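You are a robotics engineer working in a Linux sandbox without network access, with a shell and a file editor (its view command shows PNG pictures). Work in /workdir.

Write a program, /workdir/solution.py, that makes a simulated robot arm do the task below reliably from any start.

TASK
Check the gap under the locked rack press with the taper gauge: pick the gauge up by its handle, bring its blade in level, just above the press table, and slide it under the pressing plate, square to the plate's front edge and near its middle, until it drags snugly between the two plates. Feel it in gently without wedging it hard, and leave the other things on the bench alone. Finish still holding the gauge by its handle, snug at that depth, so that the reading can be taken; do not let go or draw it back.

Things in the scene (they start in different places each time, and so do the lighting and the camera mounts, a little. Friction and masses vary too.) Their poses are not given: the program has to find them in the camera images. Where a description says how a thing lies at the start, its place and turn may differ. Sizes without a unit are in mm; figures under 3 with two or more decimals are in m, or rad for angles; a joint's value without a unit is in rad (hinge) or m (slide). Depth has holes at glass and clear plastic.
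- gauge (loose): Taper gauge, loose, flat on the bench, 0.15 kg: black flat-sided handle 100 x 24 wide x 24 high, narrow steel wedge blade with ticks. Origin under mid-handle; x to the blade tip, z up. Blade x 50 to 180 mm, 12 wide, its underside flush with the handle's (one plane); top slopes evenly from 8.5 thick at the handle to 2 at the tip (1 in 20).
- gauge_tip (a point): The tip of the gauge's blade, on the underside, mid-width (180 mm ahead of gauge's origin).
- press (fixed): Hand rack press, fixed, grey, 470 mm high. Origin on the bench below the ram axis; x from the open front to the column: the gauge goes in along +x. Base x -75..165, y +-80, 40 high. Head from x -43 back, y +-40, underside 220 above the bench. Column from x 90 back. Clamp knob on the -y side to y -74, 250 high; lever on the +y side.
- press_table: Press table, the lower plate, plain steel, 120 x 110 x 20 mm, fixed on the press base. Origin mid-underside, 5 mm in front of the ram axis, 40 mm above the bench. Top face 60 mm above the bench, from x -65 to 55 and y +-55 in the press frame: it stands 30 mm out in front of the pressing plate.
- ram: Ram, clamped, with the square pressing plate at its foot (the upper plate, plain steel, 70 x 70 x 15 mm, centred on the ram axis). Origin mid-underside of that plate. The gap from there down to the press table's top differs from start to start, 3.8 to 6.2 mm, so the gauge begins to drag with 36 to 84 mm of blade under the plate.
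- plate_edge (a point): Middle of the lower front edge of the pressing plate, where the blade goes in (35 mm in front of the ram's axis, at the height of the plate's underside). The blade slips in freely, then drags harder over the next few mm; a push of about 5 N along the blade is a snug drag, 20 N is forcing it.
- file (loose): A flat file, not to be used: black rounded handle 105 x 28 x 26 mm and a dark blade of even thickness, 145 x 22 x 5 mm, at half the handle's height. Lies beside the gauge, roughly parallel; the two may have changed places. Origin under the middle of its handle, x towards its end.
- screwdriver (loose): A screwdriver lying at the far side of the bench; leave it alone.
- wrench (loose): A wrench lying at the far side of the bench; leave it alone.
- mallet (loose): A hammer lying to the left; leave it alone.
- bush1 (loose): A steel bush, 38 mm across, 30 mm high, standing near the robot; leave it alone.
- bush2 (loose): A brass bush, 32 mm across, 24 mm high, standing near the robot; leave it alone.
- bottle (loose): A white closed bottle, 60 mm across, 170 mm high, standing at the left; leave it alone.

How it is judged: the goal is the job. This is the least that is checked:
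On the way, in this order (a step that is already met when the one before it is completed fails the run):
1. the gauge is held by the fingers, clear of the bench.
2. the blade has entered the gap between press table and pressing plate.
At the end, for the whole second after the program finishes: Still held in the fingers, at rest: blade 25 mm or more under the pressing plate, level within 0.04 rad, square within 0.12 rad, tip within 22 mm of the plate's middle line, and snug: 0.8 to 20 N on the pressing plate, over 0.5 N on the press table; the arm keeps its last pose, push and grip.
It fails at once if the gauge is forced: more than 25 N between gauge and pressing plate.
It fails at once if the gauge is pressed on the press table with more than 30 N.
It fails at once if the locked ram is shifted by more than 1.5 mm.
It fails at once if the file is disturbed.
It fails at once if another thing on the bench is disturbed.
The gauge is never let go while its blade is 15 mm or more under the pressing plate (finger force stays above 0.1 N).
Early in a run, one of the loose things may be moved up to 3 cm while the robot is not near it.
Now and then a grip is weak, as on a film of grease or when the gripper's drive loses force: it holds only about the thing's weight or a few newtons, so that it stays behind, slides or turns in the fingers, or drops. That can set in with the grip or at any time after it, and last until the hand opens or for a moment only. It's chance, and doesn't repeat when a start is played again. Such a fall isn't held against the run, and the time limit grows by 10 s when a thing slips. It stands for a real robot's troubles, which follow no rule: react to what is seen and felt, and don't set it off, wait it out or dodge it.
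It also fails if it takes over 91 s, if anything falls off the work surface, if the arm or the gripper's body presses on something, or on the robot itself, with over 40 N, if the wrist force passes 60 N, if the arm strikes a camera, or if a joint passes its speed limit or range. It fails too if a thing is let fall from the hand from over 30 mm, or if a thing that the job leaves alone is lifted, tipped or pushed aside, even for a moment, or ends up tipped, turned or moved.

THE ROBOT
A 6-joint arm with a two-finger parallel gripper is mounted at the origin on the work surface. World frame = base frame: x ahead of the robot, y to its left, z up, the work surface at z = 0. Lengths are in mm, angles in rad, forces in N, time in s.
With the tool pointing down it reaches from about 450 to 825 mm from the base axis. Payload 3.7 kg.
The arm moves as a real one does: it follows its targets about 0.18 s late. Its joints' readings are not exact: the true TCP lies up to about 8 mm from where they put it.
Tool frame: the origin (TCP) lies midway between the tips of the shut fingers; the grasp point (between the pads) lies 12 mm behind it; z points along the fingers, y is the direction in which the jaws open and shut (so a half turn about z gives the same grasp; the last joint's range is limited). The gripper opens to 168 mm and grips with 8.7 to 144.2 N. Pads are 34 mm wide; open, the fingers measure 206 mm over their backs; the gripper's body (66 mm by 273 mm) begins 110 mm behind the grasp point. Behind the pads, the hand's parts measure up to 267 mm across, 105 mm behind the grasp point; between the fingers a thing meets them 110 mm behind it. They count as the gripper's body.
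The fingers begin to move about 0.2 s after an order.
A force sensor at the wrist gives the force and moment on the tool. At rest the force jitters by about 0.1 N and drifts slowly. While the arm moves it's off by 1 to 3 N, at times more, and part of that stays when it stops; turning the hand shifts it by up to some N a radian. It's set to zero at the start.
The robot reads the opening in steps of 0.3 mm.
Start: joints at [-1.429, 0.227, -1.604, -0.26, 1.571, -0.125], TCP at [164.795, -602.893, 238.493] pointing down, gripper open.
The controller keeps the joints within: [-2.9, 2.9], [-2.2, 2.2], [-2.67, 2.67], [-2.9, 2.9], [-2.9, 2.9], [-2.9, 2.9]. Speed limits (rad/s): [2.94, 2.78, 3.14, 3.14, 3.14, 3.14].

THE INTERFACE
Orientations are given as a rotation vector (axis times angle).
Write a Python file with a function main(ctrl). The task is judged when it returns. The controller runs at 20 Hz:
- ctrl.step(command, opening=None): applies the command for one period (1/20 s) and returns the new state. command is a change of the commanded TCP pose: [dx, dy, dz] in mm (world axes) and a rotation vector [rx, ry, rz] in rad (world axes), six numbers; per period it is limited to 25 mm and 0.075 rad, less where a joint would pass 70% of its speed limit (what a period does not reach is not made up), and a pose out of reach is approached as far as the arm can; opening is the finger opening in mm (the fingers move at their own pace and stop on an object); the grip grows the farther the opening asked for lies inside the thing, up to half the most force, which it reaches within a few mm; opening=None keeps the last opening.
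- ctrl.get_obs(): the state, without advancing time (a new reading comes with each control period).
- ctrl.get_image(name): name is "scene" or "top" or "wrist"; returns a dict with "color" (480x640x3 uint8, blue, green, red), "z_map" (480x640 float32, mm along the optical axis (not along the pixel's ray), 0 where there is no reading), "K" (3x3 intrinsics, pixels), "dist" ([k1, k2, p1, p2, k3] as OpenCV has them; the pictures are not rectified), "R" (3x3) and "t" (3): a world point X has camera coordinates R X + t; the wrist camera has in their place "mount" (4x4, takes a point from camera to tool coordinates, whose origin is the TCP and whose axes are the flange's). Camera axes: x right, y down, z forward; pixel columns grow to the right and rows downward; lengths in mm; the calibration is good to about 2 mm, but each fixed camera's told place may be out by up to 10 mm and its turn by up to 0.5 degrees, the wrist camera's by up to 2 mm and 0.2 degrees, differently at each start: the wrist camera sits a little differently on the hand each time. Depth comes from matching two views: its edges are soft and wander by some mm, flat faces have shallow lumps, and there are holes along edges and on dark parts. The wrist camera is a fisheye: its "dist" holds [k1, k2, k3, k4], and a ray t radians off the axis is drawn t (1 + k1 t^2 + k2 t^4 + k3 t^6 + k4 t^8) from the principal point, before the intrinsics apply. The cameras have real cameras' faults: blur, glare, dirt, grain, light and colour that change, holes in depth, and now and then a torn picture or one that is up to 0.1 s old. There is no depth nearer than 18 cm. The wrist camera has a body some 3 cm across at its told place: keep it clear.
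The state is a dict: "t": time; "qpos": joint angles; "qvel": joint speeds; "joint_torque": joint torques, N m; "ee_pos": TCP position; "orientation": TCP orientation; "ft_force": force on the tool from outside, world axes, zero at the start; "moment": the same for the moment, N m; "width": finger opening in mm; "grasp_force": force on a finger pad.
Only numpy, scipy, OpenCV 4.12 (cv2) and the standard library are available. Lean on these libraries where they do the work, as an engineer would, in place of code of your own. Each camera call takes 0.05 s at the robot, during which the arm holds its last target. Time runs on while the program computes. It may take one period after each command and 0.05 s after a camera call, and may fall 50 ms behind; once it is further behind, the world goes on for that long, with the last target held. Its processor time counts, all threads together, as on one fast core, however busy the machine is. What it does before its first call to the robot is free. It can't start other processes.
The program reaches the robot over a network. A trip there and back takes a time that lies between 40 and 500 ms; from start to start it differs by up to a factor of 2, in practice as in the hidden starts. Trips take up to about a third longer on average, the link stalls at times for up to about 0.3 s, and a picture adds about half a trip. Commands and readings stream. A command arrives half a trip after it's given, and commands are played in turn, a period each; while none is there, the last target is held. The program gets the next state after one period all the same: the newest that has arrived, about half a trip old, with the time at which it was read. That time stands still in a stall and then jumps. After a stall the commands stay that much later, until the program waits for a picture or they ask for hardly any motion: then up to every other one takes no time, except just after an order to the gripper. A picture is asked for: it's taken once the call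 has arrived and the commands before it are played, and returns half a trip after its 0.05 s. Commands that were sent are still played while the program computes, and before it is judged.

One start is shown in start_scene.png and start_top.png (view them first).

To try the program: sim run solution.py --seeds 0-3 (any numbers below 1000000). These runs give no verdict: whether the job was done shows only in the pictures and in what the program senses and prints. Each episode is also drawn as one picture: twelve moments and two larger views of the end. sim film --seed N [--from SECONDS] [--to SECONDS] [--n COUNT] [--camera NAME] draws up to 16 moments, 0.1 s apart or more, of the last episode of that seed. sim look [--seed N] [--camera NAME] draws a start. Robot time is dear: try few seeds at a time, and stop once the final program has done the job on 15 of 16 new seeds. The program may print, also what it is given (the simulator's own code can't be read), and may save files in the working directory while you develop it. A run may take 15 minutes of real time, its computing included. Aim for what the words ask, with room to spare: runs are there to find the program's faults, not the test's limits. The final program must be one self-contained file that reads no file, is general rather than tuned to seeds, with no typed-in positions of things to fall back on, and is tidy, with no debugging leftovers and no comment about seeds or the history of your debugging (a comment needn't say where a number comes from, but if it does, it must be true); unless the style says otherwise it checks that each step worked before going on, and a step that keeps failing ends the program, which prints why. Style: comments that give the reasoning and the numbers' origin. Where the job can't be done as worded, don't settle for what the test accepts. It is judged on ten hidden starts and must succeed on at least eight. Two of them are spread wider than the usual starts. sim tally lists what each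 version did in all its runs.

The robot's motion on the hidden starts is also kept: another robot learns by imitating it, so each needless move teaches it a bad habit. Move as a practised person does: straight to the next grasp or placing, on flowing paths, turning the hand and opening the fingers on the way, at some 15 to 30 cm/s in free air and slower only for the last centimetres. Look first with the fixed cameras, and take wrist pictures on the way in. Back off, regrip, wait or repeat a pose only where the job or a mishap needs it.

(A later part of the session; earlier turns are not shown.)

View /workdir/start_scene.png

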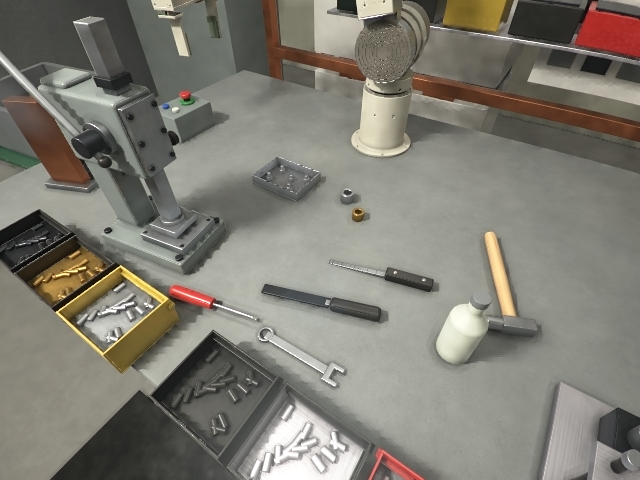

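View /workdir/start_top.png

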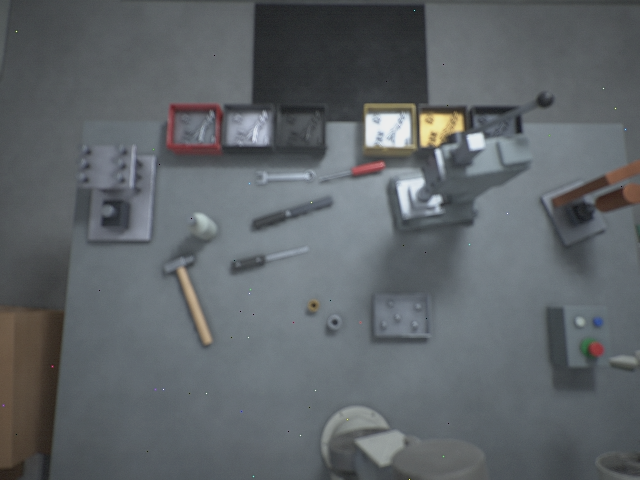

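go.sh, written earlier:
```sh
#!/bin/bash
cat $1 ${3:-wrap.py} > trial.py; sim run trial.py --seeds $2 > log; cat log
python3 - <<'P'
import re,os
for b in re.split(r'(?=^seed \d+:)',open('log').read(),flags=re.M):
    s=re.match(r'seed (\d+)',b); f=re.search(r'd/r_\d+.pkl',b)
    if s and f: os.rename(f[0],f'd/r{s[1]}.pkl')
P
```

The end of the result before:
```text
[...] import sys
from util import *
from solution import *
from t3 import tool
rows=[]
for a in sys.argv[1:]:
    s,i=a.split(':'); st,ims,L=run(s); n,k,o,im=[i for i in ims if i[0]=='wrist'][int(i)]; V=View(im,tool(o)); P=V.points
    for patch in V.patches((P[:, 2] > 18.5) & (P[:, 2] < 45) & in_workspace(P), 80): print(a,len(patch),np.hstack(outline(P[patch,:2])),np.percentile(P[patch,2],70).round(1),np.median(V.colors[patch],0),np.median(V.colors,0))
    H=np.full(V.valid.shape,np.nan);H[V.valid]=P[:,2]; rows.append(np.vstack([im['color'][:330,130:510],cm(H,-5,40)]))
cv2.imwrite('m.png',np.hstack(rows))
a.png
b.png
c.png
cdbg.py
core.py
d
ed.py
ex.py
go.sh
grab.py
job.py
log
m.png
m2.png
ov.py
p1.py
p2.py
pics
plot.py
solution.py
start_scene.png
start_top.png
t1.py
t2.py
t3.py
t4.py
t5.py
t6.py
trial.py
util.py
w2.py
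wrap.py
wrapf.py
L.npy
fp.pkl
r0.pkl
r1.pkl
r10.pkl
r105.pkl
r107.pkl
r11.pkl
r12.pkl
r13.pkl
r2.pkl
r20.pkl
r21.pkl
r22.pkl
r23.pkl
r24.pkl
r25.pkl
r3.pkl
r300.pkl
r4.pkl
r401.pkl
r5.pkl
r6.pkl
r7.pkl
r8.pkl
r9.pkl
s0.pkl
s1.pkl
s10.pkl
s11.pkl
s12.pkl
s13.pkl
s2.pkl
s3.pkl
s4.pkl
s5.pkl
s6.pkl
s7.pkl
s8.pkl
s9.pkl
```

```bash
cd /workdir && sed -n 353,790p solution.py
```

```bash
cd /workdir && cat wrap.py t3.py | head -80; ./go.sh solution.py 504; sim tally | tail -2
```

```text
        return np.zeros(2)
    body = thinned(body, 800)
    return least_squares(lambda c: box_distance(into(hand, body + [*c, 0]), HAND[1:2]), [0, 0],
                         loss="soft_l1", f_scale=2).x


def expected_depth(view, press):
    """How much blade will go in, from the height of the 15 mm plate's top over the table.

    The drag may be felt up to 10 mm sooner; this only says where to slow down.
    """
    x, y, z = into(press, out_of(view.to_arm, view.points)).T
    ring = np.maximum(abs(x), abs(y))   # keep off the soft edges and the ram's collar
    plate = z[(ring > 25) & (ring < 31) & (x < 10) & (abs(z - 80) < 5)]
    table = z[(ring > 40) & (x > -60) & (x < 10) & (abs(y) < 50) & (abs(z - TABLE_TOP) < 4)]
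    if min(len(plate), len(table)) < 120:
        return LEAST_DEPTH
    gap = np.median(plate) - 15 - np.median(table)
    return np.clip((gap - blade_thickness(TIP_X)) * 20, LEAST_DEPTH, MOST_DEPTH)


def held_points(view, grasp):
    """Points along the middle of the held gauge, in the frame it should have."""
    q = into(view.tool @ np.linalg.inv(grasp), out_of(view.to_arm, view.points))
    return q[within(q, 15, 165, 4) & (abs(q[:, 2]) < 70) & (view.points[:, 2] > 3)]


def handle_shift(q):
    """The least shift along x that agrees with the points on the handle's and blade's tops."""
    q = q[q[:, 0] < 80]
    handle = q[abs(q[:, 2] - HANDLE_SIZE) < 4, 0]
    blade = q[abs(q[:, 2] - blade_thickness(q[:, 0])) < 3, 0]
    # The blade's first 2.5 mm or more are lost in the soft edge of the handle.
    if len(blade) > 20 and np.percentile(blade, 3) - 2.5 < HANDLE_END:
        return np.percentile(blade, 3) - 2.5 - HANDLE_END
    if len(handle) > 20 and np.percentile(handle, 97) > HANDLE_END:
        return np.percentile(handle, 97) - HANDLE_END
    return 0.0


def measure_slip(view, grasp, visible=165.0):
    """Pose of the held gauge relative to where it should be, or None if it is not seen.

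    Between flat pads it can only slide along x and z and turn about y.  The line of
    its top gives the turn and the height, the handle's end gives x.  The blade is
    used up to x = `visible`.
    """
    q = held_points(view, grasp)
    blade = q[(q[:, 0] > 57) & (q[:, 0] < visible)]
    if len(blade) < 80:
        return None
    # Vote among lines first: the press may lie just beyond and below the blade.
    x, rise = blade[:, 0], blade[:, 2] - blade_thickness(blade[:, 0])
    offsets = [rise + dip * x for dip in np.arange(-0.7, 0.7, 0.02)]
    on_line = max((abs(o - np.median(o)) < 2.5 for o in offsets), key=np.sum)
    x, rise = x[on_line], rise[on_line]
    if len(x) < 80 or np.ptp(x) < 20:
        return None
    slope, height = np.polyfit(x, rise, 1)
    turned = into(pose((0, 0, height), pitch=-np.arctan(slope)), q)
    along = handle_shift(turned)
    # The handle's top lengthens the line, which matters when little blade is to be seen.
    handle = turned[within(turned, along + 30, along + 46, 4) & (abs(turned[:, 2] - HANDLE_SIZE) < 3)]
    excess = handle[:, 2] - HANDLE_SIZE + along / 20
    slope, height = np.polyfit(np.r_[x, handle[:, 0]],
                               np.r_[rise, height + slope * handle[:, 0] + excess], 1)
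    # Sliding along x leaves the blade's sloping top on the same line.
    return pose((0, 0, height), pitch=-np.arctan(slope)) @ pose((along, 0, -along / 20))


# ---------------------------------------------------------------- moving

class Path:
    """Hand poses between two ends: positions, and the share of the turn made at each."""

    U = np.linspace(0, 1, 121)

    def __init__(self, start, end, positions=None, share=U):
        if positions is None:
            positions = start[:3, 3] + np.outer(self.U, end[:3, 3] - start[:3, 3])
        self.positions, self.share = positions, share
        self.first = start[:3, :3]
        self.turn = Rotation.from_matrix(end[:3, :3] @ self.first.T).as_rotvec()
        # A turn counts as the way that the blade's tip or the body's ends make.
        steps = np.hypot(np.linalg.norm(np.diff(positions, axis=0), axis=1),
                         150 * np.linalg.norm(self.turn) * np.diff(share))
        self.way = np.r_[0, np.cumsum(steps + 1e-9)]
        self.length = self.way[-1]

    def at(self, way):
        T = np.eye(4)
        turn = self.turn * np.interp(way, self.way, self.share)
        T[:3, :3] = Rotation.from_rotvec(turn).as_matrix() @ self.first
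        T[:3, 3] = [np.interp(way, self.way, axis) for axis in self.positions.T]
        return T


class Arm:
    """Keeps the commanded pose, which the controller takes only as changes."""

    def __init__(self, ctrl):
        self.ctrl = ctrl
        self.states = [ctrl.get_obs()]
        self.target = self.tool
        self.lags = []

    @property
    def state(self):
        return self.states[-1]

    @property
    def tool(self):
        T = pose(self.state["ee_pos"])
        T[:3, :3] = Rotation.from_rotvec(self.state["orientation"]).as_matrix()
        return T

    @property
    def delay(self):
        """Time from a command to the reading that shows it: the link plus the arm's lag."""
        return np.clip(np.median(self.lags), 0.3, 1.0)

    def note(self, state):
        """Record a reading; False if it is only the last one again, as in a stall."""
        fresh = state["t"] > self.state["t"]
        if fresh:
            self.states.append(state)
        return fresh

    def wrench(self, count):
        """Force and moment as two rows, averaged over the last readings."""
        return np.mean([[s["ft_force"], s["moment"]] for s in self.states[-count:]], axis=0)

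    def step(self, target, opening=None):
        turn = Rotation.from_matrix(target[:3, :3] @ self.target[:3, :3].T).as_rotvec()
        command = np.r_[target[:3, 3] - self.target[:3, 3], turn]
        self.target = target
        return self.note(self.ctrl.step(command, opening))

    def hold(self, seconds, opening=None):
        for _ in range(round(seconds / DT)):
            self.step(self.target, opening)

    def follow(self, path, speed, brake=420.0, opening=None, watch=lambda: None):
        """Run along a path from rest to rest; `watch` may raise a Mishap to break off."""
        way = path.length * ease(np.linspace(0, 1, 201))
        middle = (way[1:] + way[:-1]) / 2
        pace = np.minimum(speed, np.sqrt(2 * np.minimum(700 * middle, brake * (path.length - middle))))
        times = np.r_[0, np.cumsum(np.diff(way) / pace)]
        ticks = np.interp(np.arange(-DT, times[-1] + 3 * DT, DT), times, way)
        ticks = np.convolve(ticks, np.ones(3) / 3, "valid")   # rounds off the jerks
        sent = []
        for s, stride in zip(ticks, np.diff(ticks, prepend=0)):
            self.step(path.at(s), opening)
            sent.insert(0, self.target[:3, 3])
            if len(sent) > 25 and stride > 5:   # under way long and fast enough to tell
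                self.lags.append(DT * np.linalg.norm(sent - self.tool[:3, 3], axis=1).argmin())
            try:
                watch()
            except Mishap:
                for more in np.cumsum(np.linspace(stride, 0, 7)[1:]):   # brake smoothly
                    self.step(path.at(s + more))
                raise

    def move(self, end, speed, **options):
        self.follow(Path(self.target, end), speed, **options)

    def look(self, camera):
        for _ in range(3):
            image = self.ctrl.get_image(camera)
            self.note(self.ctrl.get_obs())
            try:
                return View(image, self.tool if camera == "wrist" else None)
            except ValueError as error:
                reason = error
        raise Failure(f"the {camera} camera gives no usable picture: {reason}")


# ---------------------------------------------------------------- planning

def within_range(hand):
    """Whether the elbow (limit 2.67) and the last joint (2.9) can take this pose.

    These are the only two joints that come near their limits over this bench.
    """
    wrist = hand[:3, 3] - TOOL_LENGTH * hand[:3, 2]
    swing = np.arctan2(wrist[1], wrist[0]) - np.arcsin(WRIST_ASIDE / np.hypot(*wrist[:2]))
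    axis = np.array([np.sin(swing), -np.cos(swing), 0])   # common to joints 2 to 4
    link = np.cross(axis, hand[:3, 2])
    span = wrist + WRIST_ASIDE * axis - WRIST_LINK * link / np.linalg.norm(link) - SHOULDER_HEIGHT * UP
    cos_elbow = (span @ span - UPPER_ARM ** 2 - FOREARM ** 2) / (2 * UPPER_ARM * FOREARM)
    last_joint = np.arctan2(axis @ hand[:3, 0], axis @ hand[:3, 1])
    return np.cos(2.62) < cos_elbow < 1 and abs(last_joint) < 2.86


def press_points(press):
    """Points some 20 mm apart on the parts of the press that the passing hand could meet."""
    points = []
    for box in (PRESS[3], PRESS[4], PRESS[5], PRESS_KNOB):
        axes = [np.linspace(a, b, int((b - a) / 20) + 2) for a, b in box.reshape(3, 2)]
        axes[1] = box[2:4]   # the two flanks bound it
        points += itertools.product(*axes)
    return out_of(press, np.array(points))


def bottle_points(bottle):
    if bottle is None:
        return np.empty((0, 3))
    return np.array([(bottle[0] + r * np.cos(a), bottle[1] + r * np.sin(a), z)
                     for a in np.linspace(0, 2 * np.pi, 16, endpoint=False)
                     for z, r in BOTTLE_RINGS])


def clearance(hand, obstacles):
    return box_distance(into(hand, obstacles), HAND).min(initial=np.inf)


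def plan_reach(start, end, obstacles):
    """The shortest smooth arc to `end` that passes the tall things with room to spare."""
    a, b = start[:3, 3], end[:3, 3]
    inward = -(a + b) * [1, 1, 0] / np.linalg.norm((a + b)[:2])
    onward = (b - a) * [1, 1, 0]
    u = Path.U[:, None]
    # Parabolas that bulge towards the robot, upwards, and towards the end; a quarter
    # of the way onward brings the hand down steeply behind the press.
    bulges = [bend * inward + rise * UP + late * onward for bend, rise, late in itertools.product(
        range(-90, 91, 30), range(0, 361, 40), (0, 0.15, 0.27))]
    arcs = [Path(start, end, a + u * (b - a) + 4 * u * (1 - u) * bulge) for bulge in bulges]
    # 40 mm covers the cameras' and the arm's errors together (about 25), unless an
    # end of the way is itself nearer to something.
    room = min(40, clearance(start, obstacles) - 3, clearance(end, obstacles) - 3)
    for arc in sorted(arcs, key=lambda arc: arc.length):
        # The body's end, 137 from the TCP, stays over 200 from the robot's own column.
        if np.hypot(*arc.positions[:, :2].T).min() < 350:
            continue
        # Try the stretch past the middle first, where most arcs fail.
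        ways = np.arange(0, arc.length, 30)
        hands = map(arc.at, ways[np.argsort(abs(ways - 0.6 * arc.length))])
        if all(clearance(hand, obstacles) >= room and within_range(hand) for hand in hands):
            return arc
    raise Failure("there is no clear way to the gauge")


def choose_grasp(gauge, bottle=None, margin=0.0):
    """The hand's pose in the gauge's frame: the first that keeps `margin` from the bottle.

    The pads go on the front of the handle, near the centre of mass.  An upright hand
    would there run its camera into the press's head at full depth; leaning back by
    0.33 keeps it over 20 mm off.  Leans below LEAST_LEAN only serve to fetch the gauge
    from beside the bottle.  Where the last joint is at its end, the hand is left
    slightly twisted, and the closing jaws turn the gauge to suit.
    """
    options = []
    for along, lean in ((GRIP_X, LEAN), (35, LEAST_LEAN), (35, 0.1), (35, -0.1), (35, -0.3)):
        grasps = (hand_pose((along, 0, GRIP_HEIGHT), twist, lean)
                  for twist in (0, 0.07, -0.07, 0.14, -0.14, 0.21, -0.21))
        grasp = next((g for g in grasps if within_range(gauge @ g)), None)
        if grasp is not None:
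            options.append((min(clearance(gauge @ grasp, bottle_points(bottle)), margin), grasp))
    if not options:
        raise Failure("the gauge lies beyond the range of the joints")
    room, grasp = max(options, key=lambda option: option[0])
    if room < margin / 3:
        raise Failure("the bottle leaves the hand no room at the gauge")
    return grasp


def pick_opening(view, gauge):
    """The usual opening, or one that sets a 19 mm finger midway between handle and neighbour.

    A finger may hide a neighbour from the camera, so only bench that is seen counts as
    bare; where little is seen, 41 mm from the middle is taken, or 5 mm of play a side.
    """
    q = into(gauge, out_of(view.to_arm, view.points))
    bare = q[within(q, 15, 40, 80) & (abs(q[:, 2]) < 4), 1]
    right, left = np.percentile(bare, [1, 99]) if len(bare) else (0, 0)
    free = max(min(-right, left), 41)
    beside = within(q, 5, 70, 60) & (abs(q[:, 1]) > 20) & (q[:, 2] > 4) & (q[:, 2] < 45)
    if beside.sum() >= 20:
        free = min(free, np.percentile(abs(q[beside, 1]), 5))
    return float(np.clip(free - 19 + HANDLE_SIZE / 2, HANDLE_SIZE + 8, PICK_OPENING))


def sidestep(view, gauge):
    """How far along its y the gauge must slide before it can be lifted; usually 0.

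    The file's blade stands 10 mm off the bench, so the gauge's can lie under it.
    13 mm from the middle leaves 7 beside the blade.
    """
    q = into(gauge, out_of(view.to_arm, view.points))
    q = q[(q[:, 2] > 11) & (q[:, 2] < 45)]
    y = q[within(q, HANDLE_END + 10, TIP_X + 3, 30), 1]
    if np.sum(abs(y) < 11) < 8:
        return 0.0
    away = -np.sign(y.mean())
    needed = 13 + np.percentile(away * y, 99.5)
    # The shut fingers reach 31 from the middle and must stop short of the next thing.
    beyond = away * q[within(q, 5, HANDLE_END + 5, 80), 1]
    return away * min(needed, beyond[beyond > 34].min(initial=np.inf) - 34)


def carry_path(start, end):
    """One curve, upright at its lower end: sideways only above half its rise."""
    rising = end[2, 3] > start[2, 3]
    u = Path.U if rising else 1 - Path.U
    across, up = ease((u - 0.18) / 0.82), 1 - (1 - np.minimum(u / 0.55, 1)) ** 2
    shares = np.c_[across, across, up] if rising else 1 - np.c_[across, across, up]
    return Path(start, end, start[:3, 3] + shares * (end - start)[:3, 3], shares[:, 0])


# ---------------------------------------------------------------- the job

class Job:
    def __init__(self, ctrl):
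        self.arm = Arm(ctrl)
        self.gauge = None        # where it lies, or lay, on the bench
        self.press = None
        self.bottle = None
        self.bench_view = None   # the wrist picture in which the gauge was measured
        self.grasp = None        # the hand's pose in the gauge's frame
        self.last_held = None    # the hand's pose when the gauge was last felt in it
        self.drag_depth = None   # where the drag is expected
        self.tare = None         # force and moment with the gauge hanging free

    def run(self):
        self.survey()
        self.reach()
        for tries_left in (2, 1, 0):
            try:
                self.pick()
                self.carry()
                self.aim()
                self.land()
                self.slide()
                self.confirm()
                return
            except Mishap as mishap:
                print(f"Mishap: {mishap}")
                if not tries_left:
                    raise Failure("three tries went wrong") from mishap
                self.let_go()

    # -- finding and picking up

    def survey(self):
        """Rough places from both fixed cameras; their errors are independent, so average."""
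        for _ in range(3):
            views = [self.arm.look("scene"), self.arm.look("top")]
            gauges, presses, bottles = ([found for found in map(find, views) if found is not None]
                                        for find in (find_gauge, find_press, find_bottle))
            if gauges and presses:
                self.gauge, self.press = blend(gauges), blend(presses)
                self.bottle = np.mean(bottles, axis=0) if bottles else None
                return
        raise Failure(f"the fixed cameras do not show the {'press' if gauges else 'gauge'}")

    def look_pose(self):
        """Straight above the grasp; higher if the open fingers would meet the bottle."""
        low = raised(self.gauge @ choose_grasp(self.gauge), LOOK_HEIGHT - GRIP_HEIGHT)
        clear = clearance(low, bottle_points(self.bottle)) > 8
        return low if clear else raised(low, BOTTLE_HEIGHT + 15 - LOOK_HEIGHT)

    def reach(self):
        obstacles = np.vstack([press_points(self.press), bottle_points(self.bottle)])
        path = plan_reach(self.arm.target, self.look_pose(), obstacles)
        self.arm.follow(path, 290, opening=LOOK_OPENING)

    def wrist_view(self):
        arm = self.arm
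        arm.hold(0.4)   # the arm is 0.18 s late and must settle, and a picture may be 0.1 s old
        view = arm.look("wrist")
        # At rest the arm is within 3 mm of its target, unless the controller has cut a
        # command short; that is never made up, so go on from where the arm is.
        if np.linalg.norm((arm.target - arm.tool)[:3, 3]) > 6:
            arm.target = arm.tool
        return view

    def sight_gauge(self):
        """Measure the gauge from above, going after it if it is not below the hand."""
        for search_camera in ("scene", "top", "scene", "top"):
            self.bench_view = self.wrist_view()
            gauge = find_gauge(self.bench_view)
            if gauge is None:
                gauge = find_gauge(self.arm.look(search_camera))
            elif np.linalg.norm((gauge - self.gauge)[:2, 3]) < 50:
                self.gauge = gauge
                return
            if gauge is not None:
                self.gauge = gauge
                self.reach()
        raise Failure("the gauge is not to be seen lying flat on the bench")

    def bottle_room(self, gauge):
        """Room between the bottle and a hand that takes this gauge in the usual way."""
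        return clearance(gauge @ choose_grasp(gauge), bottle_points(self.bottle))

    def plan_grasp(self):
        # Farther off, the bottle is clear even with the cameras' error and a move of 3 cm.
        if self.bottle_room(self.gauge) > 55:
            return choose_grasp(self.gauge)
        view = self.arm.look("scene")
        # Search only round its old place, and leave out the hand that hovers beside it.
        P = view.points
        among = (np.linalg.norm(P[:, :2] - self.bottle, axis=1) < 65) & (P[:, 2] < BOTTLE_HEIGHT + 8)
        among[among] = box_distance(into(self.arm.tool, P[among]), HAND) > 10
        bottle = find_bottle(view, among)
        if bottle is None:
            return choose_grasp(self.gauge, self.bottle, margin=25)
        # With the hand in the same picture, the camera's and the arm's errors cancel.
        self.bottle = bottle + camera_offset(view, self.arm.tool)
        return choose_grasp(self.gauge, self.bottle, margin=10)

    def too_upright(self):
        return np.arcsin(self.grasp[0, 2]) < LEAST_LEAN - 0.03

    def pick(self):
        """Take the gauge in a grip that suits the press, first moving it off the bottle if need be."""
        self.grip()
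        if not self.too_upright():
            return
        print("The bottle is in the way: moving the gauge to a free place to grip it afresh.")
        place = self.free_place(self.press @ pose((WAIT_X - TIP_X, 0, 0)))
        path = carry_path(self.arm.target, raised(place @ self.grasp, 70))
        self.arm.follow(path, 220, watch=self.check_grip)
        self.let_go()
        self.grip()
        if self.too_upright():
            raise Failure("there is no free place for the gauge away from the bottle")

    def grip(self):
        arm = self.arm
        self.sight_gauge()
        grasp = self.plan_grasp()
        # At this pace the fingers have narrowed before they are down among the tools.
        arm.follow(carry_path(arm.target, self.gauge @ grasp), 140, brake=130,
                   opening=pick_opening(self.bench_view, self.gauge))
        for _ in range(40):
            arm.step(arm.target, GRIP_OPENING)
            if self.gripped():
```

```text

# ---- development recorder (appended to the solution for trials only)
import pickle as _pk
_main = main
class _Rec:
    def __init__(s,c): s.c=c; s.steps=[]; s.ims=[]
    def get_obs(s): return s.c.get_obs()
    def step(s,cmd,opening=None):
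        o=s.c.step(cmd,opening); s.steps.append((np.array(cmd),opening,o)); return o
    def get_image(s,n):
        im=s.c.get_image(n); s.ims.append((n,len(s.steps),s.c.get_obs(),im)); return im
def main(ctrl):
    r=_Rec(ctrl)
    try: _main(r)
    finally:
        print('END t=%.1f'%ctrl.get_obs()['t'])
        for _ in range(20): r.step(np.zeros(6))
        fn='d/r_%d.pkl'%int(abs(r.ims[0][3]['t'][0])*1000%100000)
        _pk.dump((r.steps,r.ims,globals().get('LOG')),open(fn,'wb')); print(fn)
LOG=[]
def _spy(name,after):
    f=getattr(Job,name)
    def g(s,*a):
        t=s.arm.state['t']; g0=s.gauge
        try: return f(s,*a)
        finally: print('  %s %.1f-%.1f'%(name,t,s.arm.state['t']),after(s,g0))
    setattr(Job,name,g)
_spy('sight_gauge',lambda s,g:((np.linalg.inv(g)@s.gauge)[:3,3].round(1),s.gauge[:2,3].round(),round(heading(s.gauge),2).item(),'delay',s.arm.delay.round(2).item()))
_spy('land',lambda s,g:np.round(s.tip(s.arm.tool),2))
_spy('slide',lambda s,g:'exp %.1f depth %.1f feel %s'%(s.drag_depth,s.tip(s.arm.tool)[0]+35,np.round(s.feel(),1)))
_spy('let_go',lambda s,g:'')
_spy('plan_grasp',lambda s,g:(None if s.bottle is None else into(s.gauge,np.r_[s.bottle,0]).round(),round(float(min(999,s.bottle_room(s.gauge))))))
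_f=Job.feel
def _feel(s,c=3):
    LOG.append([s.arm.state['t'],*s.tip(s.arm.target),*s.tip(s.arm.tool),*_f(s,1)]); LOG[-1][7]*=-.27; return _f(s,c)
Job.feel=_feel
_ms=measure_slip
def measure_slip(v,g,**k):
    r=_ms(v,g,**k); print('  slip',None if r is None else (r[:3,3].round(1),-r[2,0].round(4).item())); return r

import sys
from util import *
from ex import *
def tool(o):
    T=pose(o['ee_pos']);T[:3,:3]=Rot.from_rotvec(o['orientation']).as_matrix();return T
if __name__=='__main__':
  rows=[]
  for s in sys.argv[1:]:
    st,ims,L=run(s); L=np.array(L); p=find_press(View(ims[0][3]))
    w=[i for i in ims if i[0]=='wrist']; n,k,o,im=w[1]; V=View(im,tool(o)); p=fit_press(V,p); q=into(p,out_of(V.to_arm,V.points))
    x,y,z=q.T; r=np.maximum(abs(x),abs(y))
    a=z[(r>25)&(r<31)&(x<10)&(abs(z-80)<5)]; b=z[(r>40)&(x>-60)&(x<10)&(abs(y)<50)&(abs(z-60)<4)]
    print(s,len(a),len(b),np.median(a).round(2),np.median(b).round(2),'pred',((np.median(a)-np.median(b)-17)*20).round(1),'onset',(L[np.argmax(-L[:,7]/.27>.7),3]+35).round(1))
    H=np.full(V.valid.shape,np.nan);H[V.valid]=np.where(z>70,z-20,z)
    rows.append(cv2.resize(np.vstack([im['color'][40:300,220:420],cm(H,56,64)[40:200,90:290]]),None,fx=2.5,fy=2.5))
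  cv2.imwrite('m.png',np.hstack(rows[:4]))
seed 504: ran (29.3 s, 0.53 s of it while the program computed)
  peaks (forces smoothed over 0.04 s; joint_speed as a share of its limit): {'wrist_N': 7.09, 'joint_speed': 0.31}
  printed:
      sight_gauge 5.5-6.4 (array([23.4,  8.9, -8.3]), array([608., 334.]), -1.52, 'delay', 0.55)
      plan_grasp 6.4-7.0 (array([-118.,   44.,    9.]), 39)
      slip (array([-1.6,  0. ,  1.5]), 0.0038)
      land 11.9-15.2 [-45.21  -0.33]
      slide 15.2-26.1 exp 79.8 depth 76.6 feel [4.9 2.4 3.7]
      slip (array([0. , 0. , 0.3]), 0.0053)
    Snug with 77 mm of blade under the plate and a push of 4.6 N.
    END t=26.6
    d/r_70026.pkl
seed 504 drawn, picture: /workdir/pics/film_103_504.png
1 run
version 24, solution.py as it stands: 9 runs, on seeds 401,500-507; peak wrist force 14 N, highest fall 0 mm, largest shift of a thing to be left alone 4 mm
version 25, trial.py: 1 runs, on seeds 504; peak wrist force 7 N, highest fall 0 mm, largest shift of a thing to be left alone 4 mm
```

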